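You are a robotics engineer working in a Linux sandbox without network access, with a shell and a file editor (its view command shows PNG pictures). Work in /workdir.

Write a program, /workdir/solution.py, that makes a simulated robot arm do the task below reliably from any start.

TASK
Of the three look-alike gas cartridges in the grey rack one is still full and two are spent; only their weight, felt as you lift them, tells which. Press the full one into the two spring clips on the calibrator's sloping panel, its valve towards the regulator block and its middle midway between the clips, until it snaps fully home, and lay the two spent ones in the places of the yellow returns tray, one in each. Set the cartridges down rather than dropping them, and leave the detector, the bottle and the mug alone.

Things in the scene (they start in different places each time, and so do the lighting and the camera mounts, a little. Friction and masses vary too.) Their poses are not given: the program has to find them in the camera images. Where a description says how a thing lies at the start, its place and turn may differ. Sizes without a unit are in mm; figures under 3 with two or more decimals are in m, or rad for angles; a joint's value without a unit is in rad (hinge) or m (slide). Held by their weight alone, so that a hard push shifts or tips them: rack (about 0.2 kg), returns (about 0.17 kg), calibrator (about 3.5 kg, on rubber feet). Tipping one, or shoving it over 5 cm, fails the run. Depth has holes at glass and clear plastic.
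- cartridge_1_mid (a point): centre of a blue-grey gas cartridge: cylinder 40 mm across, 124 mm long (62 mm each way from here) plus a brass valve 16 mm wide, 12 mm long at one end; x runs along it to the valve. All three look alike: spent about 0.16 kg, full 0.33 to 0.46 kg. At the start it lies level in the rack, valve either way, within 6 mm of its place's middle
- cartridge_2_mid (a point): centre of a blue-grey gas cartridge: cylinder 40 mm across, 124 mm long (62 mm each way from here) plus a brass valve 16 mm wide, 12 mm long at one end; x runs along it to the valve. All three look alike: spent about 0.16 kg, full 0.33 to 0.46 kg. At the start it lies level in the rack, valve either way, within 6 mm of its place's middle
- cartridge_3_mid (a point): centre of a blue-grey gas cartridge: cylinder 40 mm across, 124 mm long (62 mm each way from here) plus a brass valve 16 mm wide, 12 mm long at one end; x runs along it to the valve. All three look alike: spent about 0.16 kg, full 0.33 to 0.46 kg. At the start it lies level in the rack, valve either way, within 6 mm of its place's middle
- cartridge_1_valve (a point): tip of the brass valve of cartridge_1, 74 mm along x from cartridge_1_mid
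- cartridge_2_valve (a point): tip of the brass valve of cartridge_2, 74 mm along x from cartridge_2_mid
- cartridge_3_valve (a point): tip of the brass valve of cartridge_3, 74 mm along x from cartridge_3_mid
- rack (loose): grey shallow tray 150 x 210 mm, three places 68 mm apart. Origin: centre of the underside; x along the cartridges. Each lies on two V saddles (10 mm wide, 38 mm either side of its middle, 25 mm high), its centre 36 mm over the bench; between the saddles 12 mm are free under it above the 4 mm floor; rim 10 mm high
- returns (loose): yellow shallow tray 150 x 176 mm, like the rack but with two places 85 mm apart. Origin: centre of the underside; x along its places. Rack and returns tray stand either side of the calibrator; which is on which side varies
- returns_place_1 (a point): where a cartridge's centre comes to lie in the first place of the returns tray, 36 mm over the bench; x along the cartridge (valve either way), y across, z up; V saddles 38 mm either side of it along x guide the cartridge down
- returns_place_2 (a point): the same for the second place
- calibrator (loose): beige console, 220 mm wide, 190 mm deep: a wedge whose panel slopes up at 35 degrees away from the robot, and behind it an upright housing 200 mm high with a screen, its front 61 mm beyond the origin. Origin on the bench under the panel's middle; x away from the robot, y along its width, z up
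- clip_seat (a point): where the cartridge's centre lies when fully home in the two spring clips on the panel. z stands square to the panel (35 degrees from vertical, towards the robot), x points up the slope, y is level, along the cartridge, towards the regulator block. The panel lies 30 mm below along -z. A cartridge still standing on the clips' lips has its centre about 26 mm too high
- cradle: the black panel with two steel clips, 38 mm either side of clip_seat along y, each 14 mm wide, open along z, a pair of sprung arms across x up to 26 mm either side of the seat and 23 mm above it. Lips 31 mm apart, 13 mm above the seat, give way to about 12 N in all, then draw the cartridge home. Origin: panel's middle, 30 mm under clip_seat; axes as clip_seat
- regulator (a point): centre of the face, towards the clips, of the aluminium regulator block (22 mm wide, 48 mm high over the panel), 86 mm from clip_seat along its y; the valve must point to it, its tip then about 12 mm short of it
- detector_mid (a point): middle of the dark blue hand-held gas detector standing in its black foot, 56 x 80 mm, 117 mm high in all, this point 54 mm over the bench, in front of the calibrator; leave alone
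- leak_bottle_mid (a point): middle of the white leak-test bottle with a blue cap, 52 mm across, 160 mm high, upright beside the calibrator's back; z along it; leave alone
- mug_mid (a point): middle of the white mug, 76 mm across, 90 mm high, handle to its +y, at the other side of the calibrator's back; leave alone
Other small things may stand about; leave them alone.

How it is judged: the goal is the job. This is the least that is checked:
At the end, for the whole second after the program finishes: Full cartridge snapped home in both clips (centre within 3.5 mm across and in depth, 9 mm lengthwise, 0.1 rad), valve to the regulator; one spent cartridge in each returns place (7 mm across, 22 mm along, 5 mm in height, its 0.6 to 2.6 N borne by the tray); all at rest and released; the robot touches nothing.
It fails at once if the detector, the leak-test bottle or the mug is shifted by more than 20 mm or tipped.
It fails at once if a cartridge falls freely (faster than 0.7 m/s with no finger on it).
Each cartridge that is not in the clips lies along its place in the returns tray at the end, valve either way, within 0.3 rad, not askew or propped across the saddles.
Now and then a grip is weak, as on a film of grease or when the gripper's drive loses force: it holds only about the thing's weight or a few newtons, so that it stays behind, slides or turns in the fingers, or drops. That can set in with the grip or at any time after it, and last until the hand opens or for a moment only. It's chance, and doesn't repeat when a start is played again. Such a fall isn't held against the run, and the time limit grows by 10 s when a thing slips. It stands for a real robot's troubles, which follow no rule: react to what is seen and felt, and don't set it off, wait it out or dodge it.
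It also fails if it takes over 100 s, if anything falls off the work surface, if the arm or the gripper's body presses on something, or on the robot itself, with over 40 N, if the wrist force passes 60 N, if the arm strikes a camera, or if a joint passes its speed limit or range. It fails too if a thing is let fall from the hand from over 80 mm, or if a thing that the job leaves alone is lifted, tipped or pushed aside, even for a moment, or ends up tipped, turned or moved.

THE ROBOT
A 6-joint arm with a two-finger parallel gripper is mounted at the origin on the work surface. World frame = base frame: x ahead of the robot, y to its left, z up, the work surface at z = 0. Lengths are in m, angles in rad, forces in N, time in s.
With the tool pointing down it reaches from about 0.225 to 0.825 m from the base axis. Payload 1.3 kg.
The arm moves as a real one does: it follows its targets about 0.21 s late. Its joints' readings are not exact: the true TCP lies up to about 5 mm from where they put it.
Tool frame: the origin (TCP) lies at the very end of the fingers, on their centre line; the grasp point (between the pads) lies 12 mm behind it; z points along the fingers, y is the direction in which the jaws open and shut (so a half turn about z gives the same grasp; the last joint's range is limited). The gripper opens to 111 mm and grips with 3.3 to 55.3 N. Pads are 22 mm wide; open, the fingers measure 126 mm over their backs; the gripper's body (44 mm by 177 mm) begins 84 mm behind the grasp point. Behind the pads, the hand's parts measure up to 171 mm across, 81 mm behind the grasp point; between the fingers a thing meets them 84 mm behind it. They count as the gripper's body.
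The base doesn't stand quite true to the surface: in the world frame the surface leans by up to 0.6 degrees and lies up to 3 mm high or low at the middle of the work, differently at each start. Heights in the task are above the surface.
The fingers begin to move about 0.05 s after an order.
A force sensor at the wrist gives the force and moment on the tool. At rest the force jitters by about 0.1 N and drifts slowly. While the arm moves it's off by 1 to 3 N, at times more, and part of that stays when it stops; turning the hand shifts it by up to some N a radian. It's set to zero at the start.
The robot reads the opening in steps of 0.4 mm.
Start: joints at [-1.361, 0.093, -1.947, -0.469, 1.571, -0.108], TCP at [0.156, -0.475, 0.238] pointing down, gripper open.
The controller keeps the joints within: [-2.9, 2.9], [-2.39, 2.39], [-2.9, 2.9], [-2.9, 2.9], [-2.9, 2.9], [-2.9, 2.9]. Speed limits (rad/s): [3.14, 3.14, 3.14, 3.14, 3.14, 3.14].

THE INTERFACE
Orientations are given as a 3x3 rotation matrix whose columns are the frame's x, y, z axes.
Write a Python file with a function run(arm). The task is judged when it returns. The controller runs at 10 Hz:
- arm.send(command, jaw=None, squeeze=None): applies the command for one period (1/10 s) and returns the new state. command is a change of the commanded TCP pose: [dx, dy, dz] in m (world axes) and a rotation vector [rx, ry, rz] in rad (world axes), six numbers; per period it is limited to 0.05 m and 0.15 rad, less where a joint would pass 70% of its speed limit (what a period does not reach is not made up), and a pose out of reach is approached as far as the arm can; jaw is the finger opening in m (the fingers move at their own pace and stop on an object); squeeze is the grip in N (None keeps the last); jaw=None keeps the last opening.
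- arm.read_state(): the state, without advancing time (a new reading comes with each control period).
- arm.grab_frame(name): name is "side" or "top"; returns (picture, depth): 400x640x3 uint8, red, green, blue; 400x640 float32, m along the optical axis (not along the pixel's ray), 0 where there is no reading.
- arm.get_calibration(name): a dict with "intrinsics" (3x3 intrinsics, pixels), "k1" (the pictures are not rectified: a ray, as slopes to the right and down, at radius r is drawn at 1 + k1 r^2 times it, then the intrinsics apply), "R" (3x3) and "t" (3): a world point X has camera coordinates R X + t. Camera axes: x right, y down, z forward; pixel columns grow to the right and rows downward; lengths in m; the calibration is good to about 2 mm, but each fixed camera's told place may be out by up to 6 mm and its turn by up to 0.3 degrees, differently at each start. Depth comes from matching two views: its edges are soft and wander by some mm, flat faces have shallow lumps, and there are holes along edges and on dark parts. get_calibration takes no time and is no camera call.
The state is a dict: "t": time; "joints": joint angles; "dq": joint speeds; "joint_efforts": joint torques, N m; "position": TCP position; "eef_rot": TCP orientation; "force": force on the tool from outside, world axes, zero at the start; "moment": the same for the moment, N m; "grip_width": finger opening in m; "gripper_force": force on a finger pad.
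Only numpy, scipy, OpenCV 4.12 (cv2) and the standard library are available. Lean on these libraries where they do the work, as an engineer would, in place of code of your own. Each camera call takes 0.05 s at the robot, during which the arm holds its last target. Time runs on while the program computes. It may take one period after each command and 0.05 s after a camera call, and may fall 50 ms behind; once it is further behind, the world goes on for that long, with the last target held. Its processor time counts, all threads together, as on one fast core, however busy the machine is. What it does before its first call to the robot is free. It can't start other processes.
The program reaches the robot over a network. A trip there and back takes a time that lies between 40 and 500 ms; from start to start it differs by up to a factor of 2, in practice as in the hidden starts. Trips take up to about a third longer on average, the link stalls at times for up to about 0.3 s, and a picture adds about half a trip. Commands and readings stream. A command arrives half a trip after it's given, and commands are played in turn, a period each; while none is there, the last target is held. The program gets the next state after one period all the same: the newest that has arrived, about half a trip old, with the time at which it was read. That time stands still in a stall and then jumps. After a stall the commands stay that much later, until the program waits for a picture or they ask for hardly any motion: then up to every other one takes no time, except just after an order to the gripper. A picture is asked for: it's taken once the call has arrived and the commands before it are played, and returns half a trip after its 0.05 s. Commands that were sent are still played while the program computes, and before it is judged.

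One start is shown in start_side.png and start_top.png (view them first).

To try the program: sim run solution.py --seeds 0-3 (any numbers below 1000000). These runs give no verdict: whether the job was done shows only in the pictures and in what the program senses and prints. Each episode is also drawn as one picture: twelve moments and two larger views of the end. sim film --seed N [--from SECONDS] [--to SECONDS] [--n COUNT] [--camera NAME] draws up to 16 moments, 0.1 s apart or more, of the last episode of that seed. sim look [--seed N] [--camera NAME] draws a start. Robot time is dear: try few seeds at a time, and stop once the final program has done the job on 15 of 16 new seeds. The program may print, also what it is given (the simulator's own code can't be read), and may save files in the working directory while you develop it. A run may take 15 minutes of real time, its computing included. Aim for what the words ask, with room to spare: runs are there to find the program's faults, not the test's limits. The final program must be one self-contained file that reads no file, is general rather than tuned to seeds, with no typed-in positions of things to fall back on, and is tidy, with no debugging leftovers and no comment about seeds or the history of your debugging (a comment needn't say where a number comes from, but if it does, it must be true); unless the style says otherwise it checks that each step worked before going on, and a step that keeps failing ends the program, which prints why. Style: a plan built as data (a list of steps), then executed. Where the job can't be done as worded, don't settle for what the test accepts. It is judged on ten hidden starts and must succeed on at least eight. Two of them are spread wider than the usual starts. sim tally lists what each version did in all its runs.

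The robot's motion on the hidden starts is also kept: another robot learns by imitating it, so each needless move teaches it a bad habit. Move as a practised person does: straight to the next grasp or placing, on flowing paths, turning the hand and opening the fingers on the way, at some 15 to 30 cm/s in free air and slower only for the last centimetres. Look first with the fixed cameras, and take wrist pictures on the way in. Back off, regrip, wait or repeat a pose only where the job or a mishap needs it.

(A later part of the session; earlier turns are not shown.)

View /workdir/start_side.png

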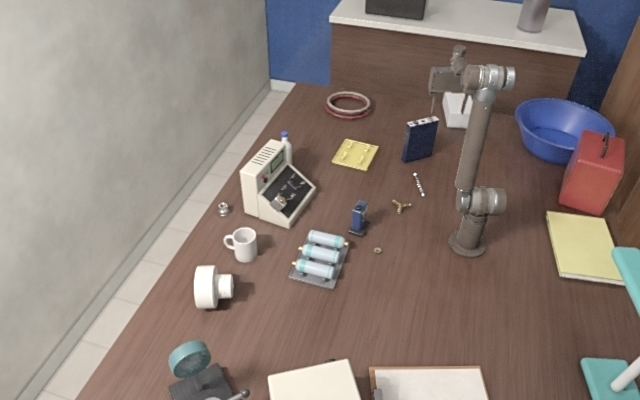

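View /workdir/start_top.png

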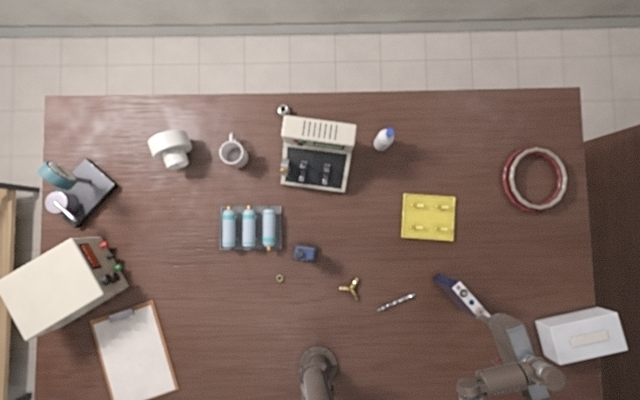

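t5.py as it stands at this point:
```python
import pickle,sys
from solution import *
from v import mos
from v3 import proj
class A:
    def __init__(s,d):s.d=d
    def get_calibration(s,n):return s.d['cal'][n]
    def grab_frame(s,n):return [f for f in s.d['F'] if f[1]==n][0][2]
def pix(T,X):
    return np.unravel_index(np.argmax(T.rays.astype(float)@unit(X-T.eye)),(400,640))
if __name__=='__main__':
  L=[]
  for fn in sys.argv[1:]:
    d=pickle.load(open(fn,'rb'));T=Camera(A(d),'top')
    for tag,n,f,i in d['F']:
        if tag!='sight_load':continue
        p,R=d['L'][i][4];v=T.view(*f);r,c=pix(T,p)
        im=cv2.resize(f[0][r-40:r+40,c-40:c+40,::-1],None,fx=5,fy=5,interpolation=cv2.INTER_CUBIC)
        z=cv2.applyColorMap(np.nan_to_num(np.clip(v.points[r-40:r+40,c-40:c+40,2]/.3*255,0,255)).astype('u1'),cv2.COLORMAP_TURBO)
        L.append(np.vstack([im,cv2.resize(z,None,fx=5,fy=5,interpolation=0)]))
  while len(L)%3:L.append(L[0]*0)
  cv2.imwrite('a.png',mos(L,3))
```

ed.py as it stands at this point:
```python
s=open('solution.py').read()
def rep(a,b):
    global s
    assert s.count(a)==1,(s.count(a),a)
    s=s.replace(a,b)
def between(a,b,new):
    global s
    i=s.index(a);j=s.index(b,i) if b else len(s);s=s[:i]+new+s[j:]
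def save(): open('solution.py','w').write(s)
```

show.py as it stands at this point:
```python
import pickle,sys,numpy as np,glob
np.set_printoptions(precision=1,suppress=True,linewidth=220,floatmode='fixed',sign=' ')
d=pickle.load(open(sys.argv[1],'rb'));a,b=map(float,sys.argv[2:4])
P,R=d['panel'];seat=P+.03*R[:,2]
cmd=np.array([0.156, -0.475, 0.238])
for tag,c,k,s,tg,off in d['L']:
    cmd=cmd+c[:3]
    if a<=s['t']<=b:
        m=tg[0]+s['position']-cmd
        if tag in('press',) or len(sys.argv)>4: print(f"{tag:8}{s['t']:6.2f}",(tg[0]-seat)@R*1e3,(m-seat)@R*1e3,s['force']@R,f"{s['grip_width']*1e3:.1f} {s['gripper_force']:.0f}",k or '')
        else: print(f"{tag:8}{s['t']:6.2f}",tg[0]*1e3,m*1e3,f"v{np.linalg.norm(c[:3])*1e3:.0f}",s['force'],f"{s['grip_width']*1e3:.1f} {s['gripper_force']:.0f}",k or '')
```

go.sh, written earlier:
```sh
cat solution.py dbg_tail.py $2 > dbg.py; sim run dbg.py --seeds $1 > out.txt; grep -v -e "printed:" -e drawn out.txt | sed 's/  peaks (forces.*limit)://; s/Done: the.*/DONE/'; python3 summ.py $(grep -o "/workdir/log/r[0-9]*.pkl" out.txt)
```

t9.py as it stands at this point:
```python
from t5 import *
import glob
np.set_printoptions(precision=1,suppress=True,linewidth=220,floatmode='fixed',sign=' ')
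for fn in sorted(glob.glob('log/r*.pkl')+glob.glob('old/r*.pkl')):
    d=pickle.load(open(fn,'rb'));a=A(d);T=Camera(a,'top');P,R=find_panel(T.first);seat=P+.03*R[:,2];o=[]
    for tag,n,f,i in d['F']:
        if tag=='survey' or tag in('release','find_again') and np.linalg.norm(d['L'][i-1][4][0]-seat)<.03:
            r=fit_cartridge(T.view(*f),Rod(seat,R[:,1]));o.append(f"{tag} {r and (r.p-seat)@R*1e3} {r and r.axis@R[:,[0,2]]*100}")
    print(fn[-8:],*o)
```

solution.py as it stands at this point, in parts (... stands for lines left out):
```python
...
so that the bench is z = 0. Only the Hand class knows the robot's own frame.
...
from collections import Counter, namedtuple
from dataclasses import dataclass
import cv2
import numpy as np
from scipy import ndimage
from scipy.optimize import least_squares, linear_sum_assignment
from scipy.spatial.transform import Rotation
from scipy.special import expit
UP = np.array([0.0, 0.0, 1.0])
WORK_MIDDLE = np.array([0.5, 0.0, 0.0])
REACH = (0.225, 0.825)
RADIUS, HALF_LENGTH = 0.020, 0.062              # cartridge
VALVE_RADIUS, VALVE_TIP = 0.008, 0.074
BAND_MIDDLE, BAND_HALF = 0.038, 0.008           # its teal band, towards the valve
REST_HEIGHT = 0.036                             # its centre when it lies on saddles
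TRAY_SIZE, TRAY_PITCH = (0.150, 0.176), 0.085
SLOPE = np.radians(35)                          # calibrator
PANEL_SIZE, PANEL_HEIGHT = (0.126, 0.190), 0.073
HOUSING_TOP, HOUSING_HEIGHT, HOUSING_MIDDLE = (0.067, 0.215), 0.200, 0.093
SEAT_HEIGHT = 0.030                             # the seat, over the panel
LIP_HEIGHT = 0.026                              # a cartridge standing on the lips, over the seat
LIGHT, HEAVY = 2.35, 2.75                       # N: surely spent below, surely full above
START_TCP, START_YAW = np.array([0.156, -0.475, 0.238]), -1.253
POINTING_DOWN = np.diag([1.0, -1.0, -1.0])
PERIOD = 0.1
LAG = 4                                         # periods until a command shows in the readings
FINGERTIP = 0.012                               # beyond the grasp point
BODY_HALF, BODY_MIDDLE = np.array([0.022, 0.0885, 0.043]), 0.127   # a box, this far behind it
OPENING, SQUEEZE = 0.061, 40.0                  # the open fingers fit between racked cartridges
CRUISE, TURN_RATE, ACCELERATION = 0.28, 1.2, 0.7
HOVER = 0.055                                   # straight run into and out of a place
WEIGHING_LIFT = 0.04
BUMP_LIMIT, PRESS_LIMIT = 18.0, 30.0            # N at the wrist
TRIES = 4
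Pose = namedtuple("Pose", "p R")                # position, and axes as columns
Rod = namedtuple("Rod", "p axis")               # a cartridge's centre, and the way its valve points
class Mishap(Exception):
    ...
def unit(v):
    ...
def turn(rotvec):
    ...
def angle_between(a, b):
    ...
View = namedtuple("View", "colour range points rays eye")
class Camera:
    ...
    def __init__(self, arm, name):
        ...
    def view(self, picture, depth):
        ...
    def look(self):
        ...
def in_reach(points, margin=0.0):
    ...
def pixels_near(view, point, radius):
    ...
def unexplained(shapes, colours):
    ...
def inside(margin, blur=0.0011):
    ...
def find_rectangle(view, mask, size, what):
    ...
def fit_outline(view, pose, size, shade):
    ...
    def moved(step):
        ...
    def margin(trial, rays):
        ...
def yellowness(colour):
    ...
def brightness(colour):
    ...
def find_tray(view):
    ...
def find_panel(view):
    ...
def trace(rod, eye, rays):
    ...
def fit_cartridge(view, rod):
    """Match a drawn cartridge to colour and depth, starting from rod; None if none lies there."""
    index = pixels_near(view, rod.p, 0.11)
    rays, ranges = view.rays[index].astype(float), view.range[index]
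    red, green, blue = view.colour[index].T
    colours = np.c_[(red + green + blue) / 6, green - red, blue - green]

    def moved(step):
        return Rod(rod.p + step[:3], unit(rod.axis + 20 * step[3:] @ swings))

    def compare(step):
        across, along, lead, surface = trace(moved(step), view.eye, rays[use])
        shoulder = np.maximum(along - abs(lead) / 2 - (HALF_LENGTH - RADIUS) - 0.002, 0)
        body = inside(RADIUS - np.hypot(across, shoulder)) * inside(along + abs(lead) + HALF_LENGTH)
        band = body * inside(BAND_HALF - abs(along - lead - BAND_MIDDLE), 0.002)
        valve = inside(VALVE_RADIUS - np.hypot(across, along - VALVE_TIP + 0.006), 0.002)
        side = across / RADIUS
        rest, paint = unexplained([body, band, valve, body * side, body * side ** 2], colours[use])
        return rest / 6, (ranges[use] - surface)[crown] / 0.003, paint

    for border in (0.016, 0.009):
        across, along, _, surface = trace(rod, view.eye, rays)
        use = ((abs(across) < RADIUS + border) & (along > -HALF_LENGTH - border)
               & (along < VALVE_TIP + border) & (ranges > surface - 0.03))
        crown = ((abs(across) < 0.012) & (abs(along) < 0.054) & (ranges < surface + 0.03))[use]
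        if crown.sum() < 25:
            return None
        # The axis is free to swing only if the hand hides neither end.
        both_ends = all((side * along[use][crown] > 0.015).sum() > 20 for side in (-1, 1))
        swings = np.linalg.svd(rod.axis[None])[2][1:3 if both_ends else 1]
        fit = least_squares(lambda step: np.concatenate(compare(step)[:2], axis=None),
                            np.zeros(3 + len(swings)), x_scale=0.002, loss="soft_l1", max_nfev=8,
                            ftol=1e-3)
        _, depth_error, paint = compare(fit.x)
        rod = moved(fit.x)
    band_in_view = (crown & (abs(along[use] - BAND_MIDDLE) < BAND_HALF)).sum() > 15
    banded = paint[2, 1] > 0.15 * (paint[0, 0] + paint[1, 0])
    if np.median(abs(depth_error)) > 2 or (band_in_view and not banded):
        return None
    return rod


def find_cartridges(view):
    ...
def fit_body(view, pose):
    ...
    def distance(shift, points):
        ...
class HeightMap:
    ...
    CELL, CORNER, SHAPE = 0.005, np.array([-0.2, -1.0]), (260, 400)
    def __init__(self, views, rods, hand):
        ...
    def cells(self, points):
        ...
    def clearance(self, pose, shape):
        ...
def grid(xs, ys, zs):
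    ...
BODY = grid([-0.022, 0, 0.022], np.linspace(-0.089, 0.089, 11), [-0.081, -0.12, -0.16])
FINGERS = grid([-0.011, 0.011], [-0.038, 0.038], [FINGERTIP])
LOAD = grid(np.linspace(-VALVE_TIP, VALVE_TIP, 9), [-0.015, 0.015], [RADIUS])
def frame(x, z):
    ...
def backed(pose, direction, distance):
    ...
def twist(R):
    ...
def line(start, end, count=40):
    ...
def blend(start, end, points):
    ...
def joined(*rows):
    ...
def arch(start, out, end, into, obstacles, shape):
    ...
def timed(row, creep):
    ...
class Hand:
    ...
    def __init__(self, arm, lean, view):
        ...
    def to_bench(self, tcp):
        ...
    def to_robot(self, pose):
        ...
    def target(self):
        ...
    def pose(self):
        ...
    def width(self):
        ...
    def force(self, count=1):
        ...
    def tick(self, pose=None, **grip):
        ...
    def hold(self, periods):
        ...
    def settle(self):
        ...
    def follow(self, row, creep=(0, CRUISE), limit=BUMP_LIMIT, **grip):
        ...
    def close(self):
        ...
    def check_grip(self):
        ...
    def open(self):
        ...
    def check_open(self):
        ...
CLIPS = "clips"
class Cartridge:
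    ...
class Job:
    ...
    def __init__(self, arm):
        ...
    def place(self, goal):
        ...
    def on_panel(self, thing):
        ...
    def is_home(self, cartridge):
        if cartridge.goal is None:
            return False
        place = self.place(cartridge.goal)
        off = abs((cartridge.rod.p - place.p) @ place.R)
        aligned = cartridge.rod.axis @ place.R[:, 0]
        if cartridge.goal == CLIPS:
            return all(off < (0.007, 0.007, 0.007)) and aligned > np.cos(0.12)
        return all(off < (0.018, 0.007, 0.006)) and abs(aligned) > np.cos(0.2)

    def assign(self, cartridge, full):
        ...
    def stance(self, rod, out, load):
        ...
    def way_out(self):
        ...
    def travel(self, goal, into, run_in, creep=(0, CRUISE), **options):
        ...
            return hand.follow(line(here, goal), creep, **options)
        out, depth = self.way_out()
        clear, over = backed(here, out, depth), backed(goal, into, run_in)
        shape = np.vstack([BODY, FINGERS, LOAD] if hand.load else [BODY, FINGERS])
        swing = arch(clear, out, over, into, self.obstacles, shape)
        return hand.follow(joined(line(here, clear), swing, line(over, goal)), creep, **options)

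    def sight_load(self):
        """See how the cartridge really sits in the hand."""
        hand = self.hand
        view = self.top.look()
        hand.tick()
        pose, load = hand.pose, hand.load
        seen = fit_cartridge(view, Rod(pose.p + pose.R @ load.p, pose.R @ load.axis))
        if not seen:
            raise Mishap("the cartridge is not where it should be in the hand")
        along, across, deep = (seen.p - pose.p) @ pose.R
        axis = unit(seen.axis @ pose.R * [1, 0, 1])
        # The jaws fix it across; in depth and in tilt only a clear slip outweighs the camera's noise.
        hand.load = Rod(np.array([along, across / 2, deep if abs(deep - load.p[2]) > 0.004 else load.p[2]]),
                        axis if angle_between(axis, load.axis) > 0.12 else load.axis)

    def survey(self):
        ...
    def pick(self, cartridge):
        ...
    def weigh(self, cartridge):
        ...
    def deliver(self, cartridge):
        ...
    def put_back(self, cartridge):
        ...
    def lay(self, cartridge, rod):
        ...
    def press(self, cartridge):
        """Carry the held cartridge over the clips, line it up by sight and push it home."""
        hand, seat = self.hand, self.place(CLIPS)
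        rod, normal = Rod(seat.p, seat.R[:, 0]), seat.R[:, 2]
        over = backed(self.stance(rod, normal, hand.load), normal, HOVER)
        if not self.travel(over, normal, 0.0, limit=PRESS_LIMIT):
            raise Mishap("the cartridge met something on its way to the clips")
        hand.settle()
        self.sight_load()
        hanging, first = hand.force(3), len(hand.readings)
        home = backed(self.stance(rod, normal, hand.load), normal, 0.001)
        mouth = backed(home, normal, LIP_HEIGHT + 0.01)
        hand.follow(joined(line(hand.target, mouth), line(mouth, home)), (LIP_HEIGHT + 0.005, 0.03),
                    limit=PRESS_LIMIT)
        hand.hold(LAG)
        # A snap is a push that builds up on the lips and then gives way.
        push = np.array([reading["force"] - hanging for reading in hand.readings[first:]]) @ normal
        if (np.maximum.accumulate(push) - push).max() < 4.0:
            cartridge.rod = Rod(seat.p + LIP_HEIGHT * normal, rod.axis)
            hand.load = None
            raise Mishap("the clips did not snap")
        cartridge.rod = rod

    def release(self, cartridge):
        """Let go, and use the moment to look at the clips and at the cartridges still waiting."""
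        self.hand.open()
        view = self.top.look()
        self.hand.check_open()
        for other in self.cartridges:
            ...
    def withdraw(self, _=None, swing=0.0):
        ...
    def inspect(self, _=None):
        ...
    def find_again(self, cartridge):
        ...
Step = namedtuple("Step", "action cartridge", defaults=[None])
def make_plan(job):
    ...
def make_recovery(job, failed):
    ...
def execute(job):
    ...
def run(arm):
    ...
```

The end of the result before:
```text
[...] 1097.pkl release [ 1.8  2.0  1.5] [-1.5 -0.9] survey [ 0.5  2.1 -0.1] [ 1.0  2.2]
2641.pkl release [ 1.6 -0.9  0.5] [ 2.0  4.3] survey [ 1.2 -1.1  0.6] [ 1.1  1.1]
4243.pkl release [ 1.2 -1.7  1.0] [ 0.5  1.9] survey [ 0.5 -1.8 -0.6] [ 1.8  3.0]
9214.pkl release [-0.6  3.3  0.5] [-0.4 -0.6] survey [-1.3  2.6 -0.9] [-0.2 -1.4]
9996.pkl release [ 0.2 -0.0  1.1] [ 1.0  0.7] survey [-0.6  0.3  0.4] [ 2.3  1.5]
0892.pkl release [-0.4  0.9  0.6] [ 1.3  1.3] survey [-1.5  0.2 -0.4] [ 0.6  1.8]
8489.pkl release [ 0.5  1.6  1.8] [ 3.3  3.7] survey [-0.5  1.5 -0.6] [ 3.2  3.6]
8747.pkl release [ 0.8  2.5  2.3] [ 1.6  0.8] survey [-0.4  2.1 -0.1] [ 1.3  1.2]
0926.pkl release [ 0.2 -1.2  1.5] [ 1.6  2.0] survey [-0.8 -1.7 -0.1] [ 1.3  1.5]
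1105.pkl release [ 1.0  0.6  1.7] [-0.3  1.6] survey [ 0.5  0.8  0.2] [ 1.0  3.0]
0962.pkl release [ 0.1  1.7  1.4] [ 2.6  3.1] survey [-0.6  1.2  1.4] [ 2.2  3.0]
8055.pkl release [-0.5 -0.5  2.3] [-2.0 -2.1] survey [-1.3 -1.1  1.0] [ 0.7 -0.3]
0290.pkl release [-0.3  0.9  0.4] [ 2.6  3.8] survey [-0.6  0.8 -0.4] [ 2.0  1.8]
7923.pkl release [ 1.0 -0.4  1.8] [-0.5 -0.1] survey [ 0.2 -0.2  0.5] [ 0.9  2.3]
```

```bash
cd /workdir; sed 's/^    if np.median(abs(depth_error)) > 2 or/    DBG.append((int(crown.sum()),int(both_ends),int((crown \& (abs(along[use] - BAND_MIDDLE) < BAND_HALF)).sum()),round(float(paint[2,1]\/(paint[0,0]+paint[1,0])),2),round(float(np.median(abs(depth_error))),2)))\n&/' solution.py > sd.py; echo "DBG=[]" >> sd.py; cat > t10.py <<'E'
from t5 import *
import glob,sd
np.set_printoptions(precision=1,suppress=True,linewidth=220,floatmode='fixed',sign=' ')
L=[]
for fn in sorted(glob.glob('log/r*.pkl')+glob.glob('old/r*.pkl')):
    d=pickle.load(open(fn,'rb'));a=A(d);T=Camera(a,'top');P,R=find_panel(T.first);seat=P+.03*R[:,2];o=[]
    for tag,n,f,i in d['F']:
        if tag in('release','sight_load') and np.linalg.norm(d['L'][i-1][4][0]-seat)<.07:
            sd.DBG.clear();r=sd.fit_cartridge(T.view(*f),Rod(d['L'][i-1][4][0],R[:,1]));o.append(f"{tag} {bool(r)} {sd.DBG}")
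            if tag=='release':
              r,c=pix(T,seat);L.append(cv2.resize(f[0][r-30:r+30,c-40:c+40,::-1],None,fx=4,fy=4,interpolation=cv2.INTER_CUBIC))
    print(fn[-8:],*o)
cv2.imwrite('a.png',mos(L[:18],6))
E
python3 t10.py
```

View /workdir/a.png

```text
7089.pkl sight_load True [(116, 1, 29, 0.37, 0.68)] release True [(114, 1, 28, 0.31, 0.78)]
7423.pkl sight_load True [(120, 1, 31, 0.46, 0.59)] release True [(111, 1, 15, 0.2, 0.92)]
9487.pkl sight_load True [(120, 1, 39, 0.4, 0.7)] release True [(109, 1, 34, 0.25, 0.76)]
2661.pkl sight_load True [(128, 1, 35, 0.37, 0.78)] release False [(114, 1, 23, 0.13, 0.99)]
1097.pkl sight_load True [(117, 1, 38, 0.39, 0.5)] release True [(105, 1, 37, 0.25, 0.84)]
2641.pkl sight_load True [(113, 1, 27, 0.39, 0.61)] release True [(101, 1, 23, 0.25, 0.89)]
4243.pkl sight_load True [(120, 1, 31, 0.4, 0.75)] release True [(104, 1, 30, 0.33, 0.84)]
9214.pkl sight_load True [(138, 1, 40, 0.41, 0.62)] release True [(119, 1, 35, 0.3, 0.78)]
9996.pkl sight_load True [(112, 1, 40, 0.35, 0.79)] release True [(106, 1, 37, 0.28, 0.72)]
0892.pkl sight_load True [(127, 1, 31, 0.44, 0.76)] release True [(108, 1, 21, 0.26, 0.64)]
8489.pkl sight_load True [(113, 1, 38, 0.41, 0.66)] release True [(98, 1, 35, 0.22, 0.97)]
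8747.pkl sight_load True [(124, 1, 39, 0.45, 0.57)] release True [(106, 1, 27, 0.28, 0.89)]
0926.pkl sight_load True [(115, 1, 22, 0.36, 0.89)] release True [(103, 1, 16, 0.17, 1.01)]
1105.pkl sight_load True [(125, 1, 42, 0.39, 0.54)] release True [(93, 1, 35, 0.26, 0.78)]
0962.pkl sight_load True [(122, 1, 22, 0.36, 1.03)] release True [(107, 1, 22, 0.21, 0.81)]
8055.pkl sight_load True [(121, 1, 43, 0.4, 0.74)] release True [(115, 1, 40, 0.29, 0.68)]
0290.pkl sight_load True [(135, 1, 41, 0.45, 0.65)] release True [(125, 1, 37, 0.3, 0.88)]
7923.pkl sight_load True [(115, 1, 37, 0.38, 0.61)] release True [(107, 1, 35, 0.23, 0.94)]
```

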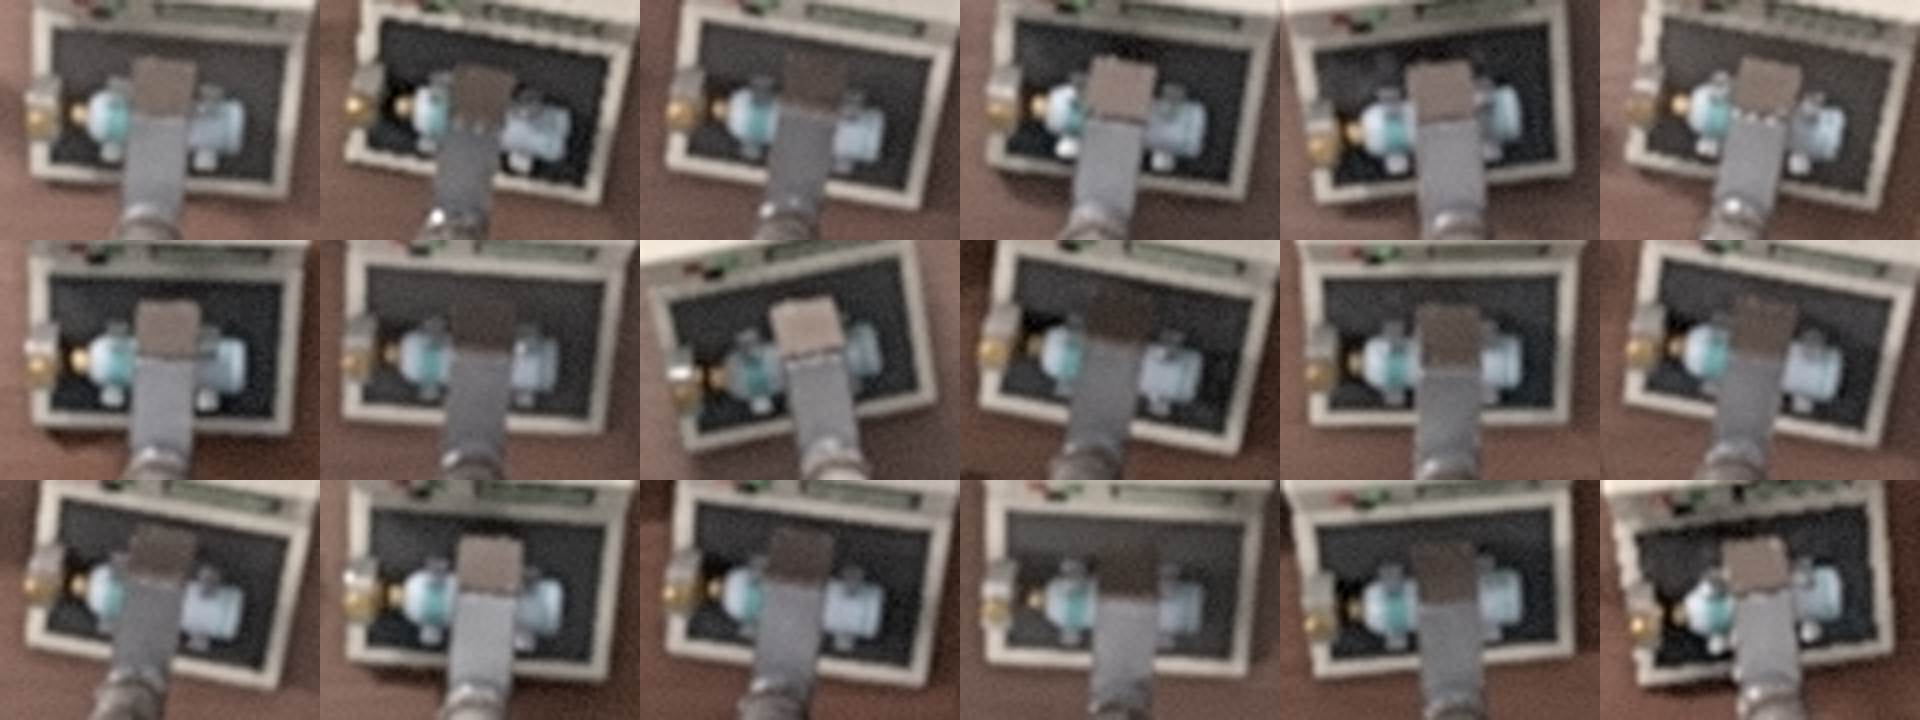

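```bash
cd /workdir; python3 - <<'E'
from ed import *
rep("paint[2, 1] > 0.15 *","paint[2, 1] > 0.08 *")
rep('''            raise Mishap("the clips did not snap")
        cartridge.rod = rod
''','''            raise Mishap("the clips did not snap")
        cartridge.rod = rod
        # As they draw it home the clips can pull the yielding wrist along the cartridge.
        for _ in range(10):
            slid = (hand.pose.p - home.p) @ rod.axis
            if abs(slid) < 0.003:
                break
            hand.tick(backed(hand.target, rod.axis, -0.001 * np.sign(slid)))
''')
rep("all(off < (0.007, 0.007, 0.007))","all(off < 0.0065)")
save()
E
cat > inj.py <<'E'
_S=dict(done=set(),n=0,weak=False,pend=None)
def _inject(s,k):
    h=_J[0].hand;k=dict(k);tag=_tag[0];p=h.target.p
    if k.get('jaw',0)>0:_S['weak']=False;_S['pend']=None
    if _S['pend'] is not None:
        _S['pend']-=1
        if _S['pend']==0:k['jaw']=0.;_S['pend']=None
    for i,(kind,cond) in enumerate(FAULTS):
        if i not in _S['done'] and (h.load or kind=='soft') and cond(tag,p,k):
            _S['done'].add(i);print('  INJECT',kind,tag,s.st['t'],p*1e3)
            if kind=='drop':k['jaw']=.044;_S['pend']=3
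            else:k['squeeze']=3.3
            break
    return k
E
(cat inj.py; echo "FAULTS=[('soft',lambda t,p,k:k.get('jaw')==0),('drop',lambda t,p,k:t=='weigh'),('weak',lambda t,p,k:t=='press' and np.linalg.norm(p-_J[0].place(CLIPS).p)<.04)]") > iA.py
(cat inj.py; echo "FAULTS=[('drop',lambda t,p,k:t=='lay' and p[2]>.13)]") > iB.py
bash go.sh 11-11 iA.py; bash go.sh 13-13 iB.py
```

```text
seed 11: ran (35.75 s, 0.18 s of it while the program computed)
 {'wrist_N': 16.0, 'joint_speed': 0.54}
      INJECT soft pick 4.8 [392.4 305.7  34.8]
    pick cartridge 1: no firm grip (40 mm, 3 N)
      INJECT drop weigh 6.8667 [392.4 305.7  34.8]
    cartridge 1 weighs 1.89 N
    cartridge 2 weighs 1.92 N
      30.6 sight [-0.6 -1.7  0. ] [100.   0.   0.]
      INJECT weak press 30.925 [578.1   5.7 125.5]
      34.2 cartridge 1 1 [-0.2 -1.4 -0.7] [-100.     0.1    0.9]
      34.2 cartridge 2 2 [-5.9 -2.  -0.9] [100.   -0.7  -3. ]
      34.2 cartridge 3 clips [-1.5  0.6 -0.3] [100.   -1.5  -0.3]
    DONE
    /workdir/log/r220750918.pkl
1 run
0918.pkl [-2.1 -0.9 F+0.8] [+0.5 -0.8 F-0.2] [-0.2 +1.2 F+1.4] (z35 +3.8 F16) [+1.0 -0.7 F+1.8] (z33 +2.6 F3) [-1.5 -0.8 F+0.2] PRESS e[ 1.5 -1.1  1.5] F[ 1.1 -0.2  8.8] pk8.8 lat1.1 weak [7.1, 7.4, 31.2, 31.5, 31.8, 32.1, 32.4]
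seed 13: ran (40.38 s, 0.17 s of it while the program computed)
 {'wrist_N': 7.6, 'joint_speed': 0.41}
    cartridge 1 weighs 1.53 N
      INJECT drop lay 5.725 [ 465.7 -129.6  140.7]
    deliver cartridge 1: the cartridge slipped out of the fingers
      8.4 cartridge 1 2 [  51.8 -464.6  -16.6] [90.1 43.4 -0.9]
       cartridge 2 [ 448.  -221.2   35.9]
       cartridge 3 [ 438.6 -289.3   35.2]
      8.7 cartridge 1 2 [  52.  -464.6  -17. ] [90.1 43.4 -0.9]
       cartridge 2 [ 447.8 -221.1   35.6]
       cartridge 3 [ 438.7 -289.4   35.3]
    cartridge 2 weighs 1.54 N
      35.2 sight [ 0.1 -0.1  0. ] [100.   0.   0.]
      38.8 cartridge 1 2 [ 1.8  0.5 -0.7] [99.9  1.2 -4. ]
      38.8 cartridge 2 1 [ 2.9 -1.2 -1.1] [-99.9   1.2  -3.9]
      38.8 cartridge 3 clips [-1.2 -0.4  0.2] [100.   -0.4  -0.8]
    DONE
    /workdir/log/r220812084.pkl
1 run
2084.pkl [-4.0 +1.2 F+0.5] [+71.5 +5.9 F-5.3] [+2.4 +0.4 F-0.5] (z38 -1.1 F5) [+4.1 +1.4 F+1.2] (z31 -1.2 F7) [+1.2 +1.9 F+0.2] PRESS e[ 0.3 -0.5  1.5] F[-3.7  0.1  6.8] pk7.7 lat-2.6 weak [4.0, 5.9, 6.2, 11.7]
```

```bash
cd /workdir; sim film --seed 13 --from 5.5 --to 13 --n 16 --camera side
sed -i "s/if kind=='drop':k\['jaw'\]=.044;_S\['pend'\]=3/if kind=='drop':k['jaw']=.044;_S['pend']=6/" inj.py
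(cat inj.py; echo "FAULTS=[('drop',lambda t,p,k:t=='weigh'),('drop',lambda t,p,k:t=='press' and np.linalg.norm(p-_J[0].place(CLIPS).p)<.02),('drop',lambda t,p,k:t=='lay' and np.linalg.norm(p-_J[0].tray.p)<.14)]") > iA.py
(cat inj.py; echo "FAULTS=[('drop',lambda t,p,k:t=='press' and np.linalg.norm(p-_J[0].place(CLIPS).p)<.12)]") > iB.py
bash go.sh 12-12 iA.py; bash go.sh 14-14 iB.py
```

```text
picture: /workdir/pics/part_0_13.png
seed 12: ran (47.92 s, 0.21 s of it while the program computed)
 {'wrist_N': 22.02, 'joint_speed': 0.31}
      INJECT drop weigh 4.1167 [ 525.4 -184.1   34.7]
    weigh cartridge 1: the cartridge slipped out of the fingers
    cartridge 1 weighs 3.68 N
      11.5 sight [-2.7  1.8  0. ] [100.   0.   0.]
      INJECT drop press 12.2833 [600.5  31.  111.2]
    release cartridge 1: it is not seen to be home in the clips
      16.7 sight [2.6 1.7 0. ] [100.   0.   0.]
      INJECT drop lay 25.775 [467.9 377.7 130.5]
      38.8 cartridge 1 clips [-2.2 -0.3 -0.7] [99.8 -3.7  4.2]
      38.8 cartridge 2 2 [53.8 -1.4 -2.8] [-98.8  -6.2  13.9]
      38.8 cartridge 3 1 [-3.4 -2.3 -0.4] [100.   -1.8   0.5]
      39.3 cartridge 1 clips [-2.6 -0.3 -0.2] [100.   -2.2   1. ]
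      39.3 cartridge 2 2 [53.9 -1.4 -3. ] [-99.   -5.7  13.2]
      39.3 cartridge 3 1 [-3.2 -2.6 -0. ] [100.   -1.5   0.3]
      46.3 cartridge 1 clips [-2.5 -0.4 -0.1] [100.   -2.4   1.8]
      46.3 cartridge 2 2 [-1.3 -1.   0. ] [-100.    -0.8   -0. ]
      46.3 cartridge 3 1 [-3.8 -1.2  0.1] [100.   -0.4   1. ]
    DONE
    /workdir/log/r220910073.pkl
1 run
0073.pkl [-2.2 -0.4 F-0.8] [-0.4 +0.4 F-0.2] [+0.3 -0.5 F-0.5] [+1.6 +0.1 F-3.0] PRESS e[ 0.1  0.4  1.0] F[-0.8 -0.1  8.0] pk8.0 lat-0.8 [-0.7 -2.5 F-3.7] PRESS e[-0.2  0.7  0.1] F[ 0.2  0.8 -2.8] pk8.7 lat-2.0 [+0.0 -0.4 F-0.2] [+1.4 -4.0 F+4.2] (z35 -5.0 F22) [-0.3 +0.6 F-1.2] (z34 -1.9 F1) [-0.1 -1.5 F-0.4] (z35 +1.4 F3) weak [4.3, 4.6, 4.9, 12.6, 12.9, 26.0, 26.3, 26.6]
seed 14: ran (43.02 s, 0.12 s of it while the program computed)
 {'wrist_N': 8.45, 'joint_speed': 0.54}
    cartridge 1 weighs 3.80 N
      INJECT drop press 8.6417 [573.2  43.2 170. ]
    deliver cartridge 1: the cartridge slipped out of the fingers
      11.2 cartridge 1 clips [ 24.6 218.1  59.4] [100.   -2.4  -1.6]
       cartridge 2 [414.6 409.9  36.8]
       cartridge 3 [411.1 478.6  34.9]
      11.6 cartridge 1 clips [ 24.4 217.7  60.2] [99.9 -2.  -2.8]
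       cartridge 2 [414.7 409.7  37.4]
       cartridge 3 [411.2 478.2  35.6]
      18.8 sight [1.5 0.6 7.3] [-100.    0.    0.]
      41.5 cartridge 1 clips [ 2.8 -0.7 -0.4] [100.   -0.9   0.6]
      41.5 cartridge 2 1 [-1.9 -1.4 -1.2] [-99.9   2.5   3.5]
      41.5 cartridge 3 2 [ 1.3 -2.5 -0.7] [100.   -0.9   2.6]
    DONE
    /workdir/log/r220973806.pkl
1 run
3806.pkl [+0.1 +0.9 F+0.6] [+7.1 +0.9 F-0.1] [-0.2 -1.5 F+1.0] PRESS e[ 0.5  1.5  0.1] F[ 2.3 -0.0 -3.1] pk7.5 lat-1.6 [-0.3 +0.2 F+0.4] (z33 +0.0 F8) [+4.2 +0.2 F+1.0] (z31 -0.4 F8) weak [8.8, 9.2, 9.4]
```

View /workdir/pics/part_0_13.png

```bash
cd /workdir; sim film --seed 14 --from 8.5 --to 16 --n 16 --camera top; python3 show.py log/r220910073.pkl 25.5 28;  python3 show.py log/r220973806.pkl 8.5 16
```

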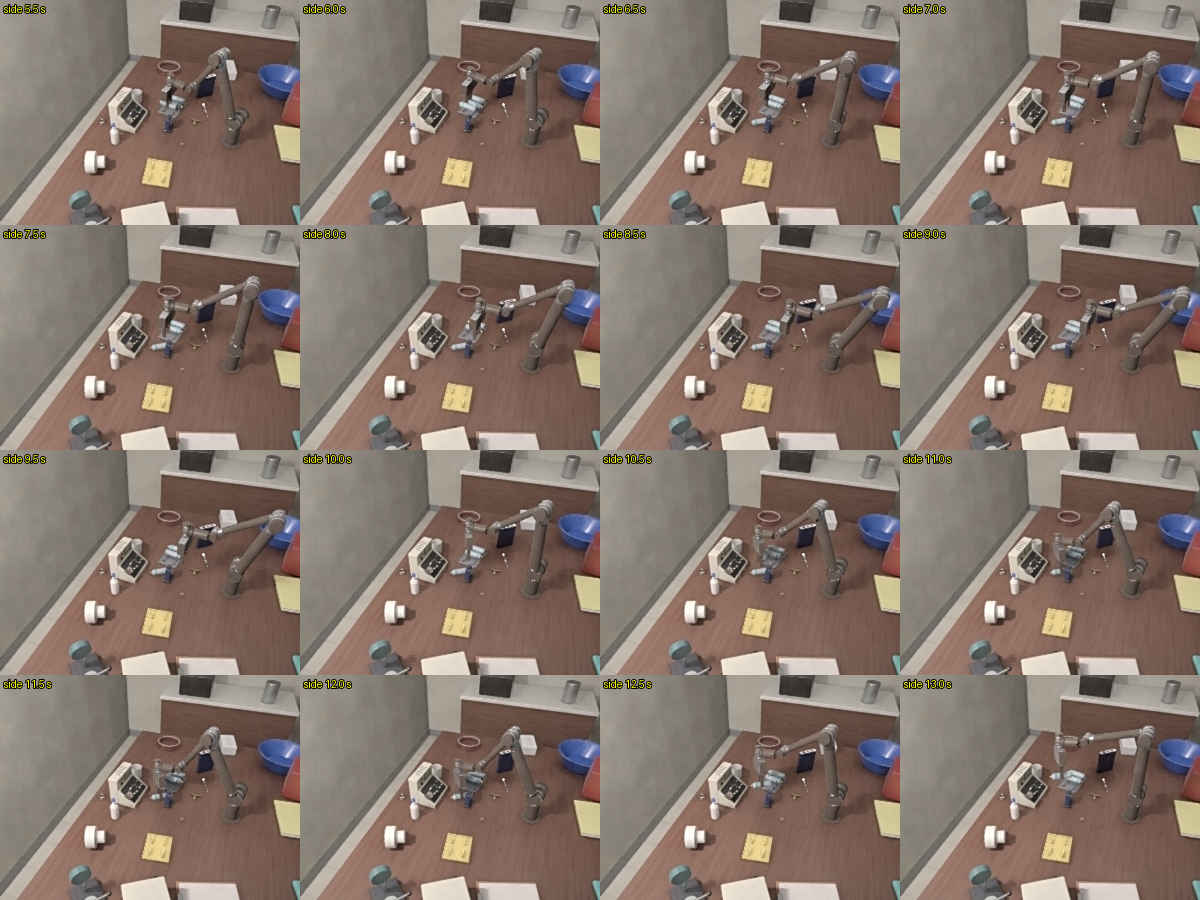

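```text
picture: /workdir/pics/part_1_14.png
lay      25.57 [ 472.9  310.5  174.3] [ 477.7  214.5  202.8] v27 [ 0.8 -0.4 -0.0] 39.1 40 
lay      25.68 [ 471.0  335.4  162.9] [ 475.9  242.5  199.1] v27 [-0.5  0.3 -0.4] 39.1 40 
lay      25.77 [ 469.3  358.6  148.5] [ 474.0  272.5  194.3] v26 [-0.1 -0.2 -1.5] 39.1 40 
lay      25.88 [ 467.9  377.7  130.5] [ 471.5  307.9  183.7] v22 [-0.5  0.2 -1.3] 39.1 40 {'jaw': 0.044}
lay      25.98 [ 467.0  388.9  111.7] [ 468.6  339.6  171.3] v20 [-0.2  0.0 -1.1] 39.9 6 
lay      26.08 [ 466.7  393.0   91.9] [ 467.1  364.3  157.4] v21 [ 0.4  0.4  0.1] 43.5 0 
lay      26.17 [ 466.7  393.1   71.2] [ 463.9  378.6  136.1] v14 [ 1.1 -0.2  0.5] 43.9 0 
lay      26.28 [ 466.7  393.1   56.9] [ 463.9  388.2  107.5] v8 [-0.1  0.6  0.6] 43.9 0 
lay      26.38 [ 466.7  393.1   49.3] [ 467.0  391.8   87.7] v4 [-0.5  0.6 -0.1] 43.9 0 
lay      26.48 [ 466.7  393.1   45.4] [ 466.5  393.4   72.6] v4 [-0.2 -0.1 -0.2] 43.9 0 {'jaw': 0.0}
lay      26.58 [ 466.7  393.1   41.4] [ 466.8  394.0   62.4] v4 [-0.1 -0.1  0.5] 43.5 0 
lay      26.68 [ 466.7  393.1   37.5] [ 468.8  394.5   56.1] v3 [-2.7 -0.9  6.7] 38.4 39 
lay      26.78 [ 466.7  393.1   35.0] [ 471.7  395.0   51.9] v0 [-4.4 -3.8 14.4] 38.4 40 
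lay      26.88 [ 466.7  393.1   35.0] [ 473.7  396.3   51.3] v0 [-5.9 -4.3 19.8] 38.0 41 
lay      26.98 [ 466.7  393.1   35.0] [ 475.2  397.3   50.9] v0 [-6.4 -4.3 21.1] 38.0 41 
release  27.08 [ 466.7  393.1   35.0] [ 476.3  398.0   50.8] v0 [-6.2 -4.1 20.7] 38.0 41 {'jaw': 0.061}
release  27.18 [ 466.7  393.1   35.0] [ 476.5  398.6   50.4] v0 [-0.7 -1.0 11.7] 38.7 7 
release  27.28 [ 466.7  393.1   35.0] [ 465.7  393.0   35.5] v0 [-1.2 -1.0 -3.4] 50.2 0 
pick     27.60 [ 466.7  393.1   35.0] [ 468.3  390.5   31.7] v3 [-0.7 -0.3 -0.4] 60.9 0 {'jaw': 0.061}
pick     27.71 [ 466.7  393.1   38.4] [ 469.6  389.5   25.4] v10 [-0.3 -0.0  0.0] 60.9 0 
pick     27.79 [ 466.7  393.1   48.3] [ 468.2  390.5   18.4] v17 [-0.2  0.2  0.2] 60.9 0 
pick     27.91 [ 466.7  393.1   65.0] [ 464.4  391.1   10.6] v23 [-0.9 -0.5 -0.7] 60.9 0 
press     8.54 [-27.7 107.7 113.5] [-38.8 182.0 134.0] [-2.6 -0.3 -3.1] 38.7 40 
press     8.64 [-21.2  83.8 106.9] [-32.8 163.6 131.3] [-2.9  0.0 -3.3] 38.7 40 
press     8.72 [-14.7  59.1  98.7] [-26.9 146.9 128.9] [-1.9  0.3 -3.8] 38.7 40 {'jaw': 0.044}
press     8.84 [-8.6 35.1 88.6] [-19.5 116.6 122.3] [-2.1 -0.5  0.2] 41.3 1 
press     8.94 [-3.9 16.1 77.5] [-10.1  82.3 115.1] [-0.4 -0.5  0.9] 43.5 0 
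press     9.03 [-1.1  4.5 66.8] [ -2.2  51.8 104.5] [-0.2  1.1 -0.4] 43.9 0 
press     9.15 [-0.1  0.4 58.3] [  4.1  24.3  88.0] [ 0.0  0.3 -0.6] 43.9 0 
press     9.25 [-0.0  0.0 55.0] [  6.8  11.9  75.5] [ 0.1 -0.6 -0.1] 43.9 0 
press     9.32 [-0.0  0.0 55.0] [  7.3   8.1  69.9] [ 0.2  0.5 -0.1] 43.9 0 {'jaw': 0.0}
press     9.44 [-0.0  0.0 55.0] [  4.5   3.6  61.7] [ 0.2 -0.1 -0.5] 41.3 0 
press     9.53 [-0.0  0.0 55.0] [  3.2   2.2  58.9] [ 0.1  0.3 -0.3] 30.6 0 
find_again  9.63 [618.5  -9.8 142.6] [618.9  -8.6 145.3] v0 [ 0.1  0.5  0.2] 13.7 0 {'jaw': 0.061}
find_again  9.72 [618.5  -9.8 142.6] [618.9  -9.1 144.4] v0 [ 0.0  0.3  0.1] 4.8 0 
find_again  9.84 [618.5  -9.8 142.6] [618.9  -9.6 143.6] v0 [ 0.0  0.4  0.1] 20.3 0 
find_again  9.94 [618.5  -9.8 142.6] [618.8  -9.7 143.4] v0 [-0.0  0.3  0.1] 35.8 0 
withdraw 10.25 [618.5  -9.8 142.6] [621.0  -9.6 140.6] v3 [-0.0  0.3  0.2] 60.9 0 {'jaw': 0.061}
withdraw 10.35 [616.4 -10.1 145.2] [626.9  -9.4 137.3] v10 [ 0.0  0.2  0.0] 60.9 0 
withdraw 10.45 [608.4 -10.6 151.1] [634.6  -9.8 137.6] v17 [ 0.0  0.5  0.1] 60.9 0 
withdraw 10.55 [592.6 -10.7 156.8] [638.1 -11.1 141.9] v23 [ 0.9  0.4  0.2] 60.9 0 
withdraw 10.65 [569.5 -10.4 160.4] [631.8 -11.6 149.1] v27 [ 0.8  0.4 -0.0] 60.9 0 
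withdraw 10.75 [542.2  -9.6 161.6] [611.8 -11.7 155.9] v23 [ 1.4  0.5 -0.3] 60.9 0 
withdraw 10.84 [518.7  -8.8 161.2] [585.4 -11.3 159.2] v17 [ 0.8  0.8 -0.1] 60.9 0 
withdraw 10.95 [502.0  -8.2 160.5] [553.8 -10.5 160.4] v10 [ 0.2  0.6  0.4] 60.9 0 
withdraw 11.03 [491.9  -7.9 160.1] [531.4  -9.7 160.2] v3 [ 0.5  0.6  0.5] 60.9 0 
withdraw 11.15 [488.6  -7.8 160.0] [507.8  -8.9 159.9] v0 [-0.4 -0.0  0.6] 60.9 0 
withdraw 11.25 [488.6  -7.8 160.0] [498.2  -8.5 159.9] v0 [ 0.1  0.0 -0.0] 60.9 0 
inspect  11.53 [488.6  -7.8 160.0] [489.9  -7.9 160.4] v0 [ 0.0  0.2 -0.1] 60.9 0 
inspect  11.64 [488.6  -7.8 160.0] [489.3  -7.8 160.5] v0 [ 0.3  0.2  0.0] 60.9 0 
pick     11.93 [488.6  -7.8 160.0] [491.0  -7.5 159.5] v2 [ 0.3  0.3 -0.1] 60.9 0 {'jaw': 0.061}
pick     12.03 [486.4  -8.0 161.1] [493.0  -7.0 165.4] v6 [ 0.3  0.1 -0.1] 60.9 0 
pick     12.13 [482.1  -8.4 156.3] [490.3  -6.7 166.2] v6 [ 0.3  0.4  0.1] 60.9 0 
pick     12.23 [479.7  -8.6 151.3] [487.3  -8.7 165.2] v4 [ 0.5  0.4 -0.2] 60.9 0 
pick     12.33 [478.1  -8.7 147.5] [484.8  -9.2 163.1] v4 [ 0.3  0.3  0.0] 60.9 0 
pick     12.43 [476.8  -8.7 144.3] [482.6  -9.3 159.3] v3 [ 0.7  0.4 -0.3] 60.9 0 
pick     12.53 [475.8  -8.8 141.4] [481.1  -9.4 156.4] v3 [ 0.5 -0.3  0.6] 60.9 0 
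pick     12.63 [474.8  -8.8 138.8] [478.1  -9.2 151.4] v3 [-0.1  0.1  0.8] 60.9 0 
pick     12.73 [474.0  -8.9 136.3] [476.0  -7.2 144.9] v3 [ 0.6  0.7 -0.0] 60.9 0 
pick     12.83 [473.2  -8.9 133.9] [474.7  -6.4 140.2] v3 [ 0.8  0.2  0.2] 60.9 0 
pick     12.93 [472.4  -8.9 131.7] [473.9  -6.5 137.0] v3 [-0.3  0.5 -0.0] 60.9 0 
pick     13.03 [471.7  -9.0 129.5] [473.1  -6.7 134.2] v3 [-0.3  0.6 -0.2] 60.9 0 
pick     13.13 [471.0  -9.0 127.3] [472.4  -6.8 131.6] v3 [ 0.4  0.5  0.1] 60.9 0 
pick     13.23 [470.3  -9.0 125.2] [471.6  -7.0 129.1] v3 [ 0.5  0.5  0.1] 60.9 0 
pick     13.33 [469.6  -9.1 123.1] [470.9  -7.2 126.6] v2 [ 0.1 -0.4 -0.2] 60.9 0 
pick     13.43 [469.0  -9.1 121.0] [470.1  -7.4 124.2] v2 [ 0.1 -0.6  0.2] 60.9 0 
pick     13.54 [468.3  -9.1 118.9] [469.3  -7.6 121.6] v2 [ 0.2  0.1  0.0] 60.9 0 
pick     13.63 [467.7  -9.1 116.8] [468.6  -7.8 119.5] v3 [ 0.1  0.2  0.5] 60.9 0 
pick     13.73 [467.1  -9.2 114.6] [467.8  -8.0 117.3] v3 [-0.1 -0.3 -0.1] 60.9 0 
pick     13.82 [466.4  -9.2 112.4] [467.1  -8.1 115.5] v3 [ 0.2 -0.5 -0.3] 60.9 0 
pick     13.94 [465.7  -9.2 110.2] [466.1  -6.6 112.9] v3 [ 0.3  0.3  0.3] 60.9 0 
pick     14.03 [465.0  -9.3 107.9] [465.4  -6.1 111.0] v3 [ 0.7  0.5 -0.5] 60.9 0 
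pick     14.13 [464.3  -9.3 105.5] [464.8  -6.1 109.8] v3 [ 0.4  0.3 -0.5] 60.9 0 
pick     14.23 [463.6  -9.3 103.0] [464.4  -6.2 109.5] v3 [ 0.5  0.7 -0.2] 60.9 0 
pick     14.33 [462.8  -9.4 100.2] [464.3  -6.4 109.2] v3 [ 0.5  0.2 -0.2] 60.9 0 
pick     14.43 [461.9  -9.4  97.3] [463.3  -6.5 107.3] v4 [ 0.0  0.4  0.2] 60.9 0 
pick     14.53 [460.9  -9.5  93.9] [462.6  -6.6 105.5] v4 [-0.6 -0.3 -0.2] 60.9 0 
pick     14.63 [459.6  -9.6  89.8] [462.1  -6.7 104.3] v6 [-0.1 -0.7  0.0] 60.9 0 
pick     14.72 [457.8  -9.7  83.9] [463.1  -6.3 106.7] v12 [-0.3 -0.3 -0.0] 60.9 0 
pick     14.83 [454.0 -10.1  72.9] [462.8  -5.8 104.9] v15 [ 0.3  0.4  0.4] 60.9 0 
pick     14.93 [448.9 -10.7  58.8] [458.8  -6.6  92.8] v9 [-0.8  0.1  0.6] 60.9 0 
pick     15.03 [445.8 -11.0  50.0] [458.3  -7.3  83.8] v8 [ 0.1 -0.5  1.1] 60.9 0 
pick     15.13 [443.1 -11.3  42.7] [453.8  -8.2  72.4] v8 [ 0.3 -0.3 -0.4] 60.9 0 
pick     15.23 [440.4 -11.7  35.3] [450.7  -8.6  63.0] v8 [-0.4  0.5  0.4] 60.9 0 
pick     15.33 [437.8 -12.0  28.0] [446.0  -9.5  49.9] v3 [ 0.6  0.5 -0.2] 60.9 0 
pick     15.43 [436.7 -12.1  24.8] [441.8 -10.5  38.2] v0 [ 0.0  0.0  0.2] 60.9 0 
pick     15.53 [436.7 -12.1  24.8] [439.1 -11.1  31.5] v0 [ 0.3 -0.2  0.2] 60.9 0 
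pick     15.63 [436.7 -12.1  24.8] [438.0 -11.5  28.0] v0 [ 0.3  0.1  0.0] 60.9 0 {'jaw': 0.0, 'squeeze': 40.0}
pick     15.73 [436.7 -12.1  24.8] [437.6 -11.7  26.5] v0 [-0.2  0.2  0.0] 58.3 0 
pick     15.83 [436.7 -12.1  24.8] [437.2 -11.8  25.8] v0 [-0.1  0.1  0.2] 45.0 0 
pick     15.93 [436.7 -12.1  24.8] [437.3 -11.8  25.7] v0 [-0.6  0.3  1.0] 39.1 39
```

View /workdir/pics/part_1_14.png

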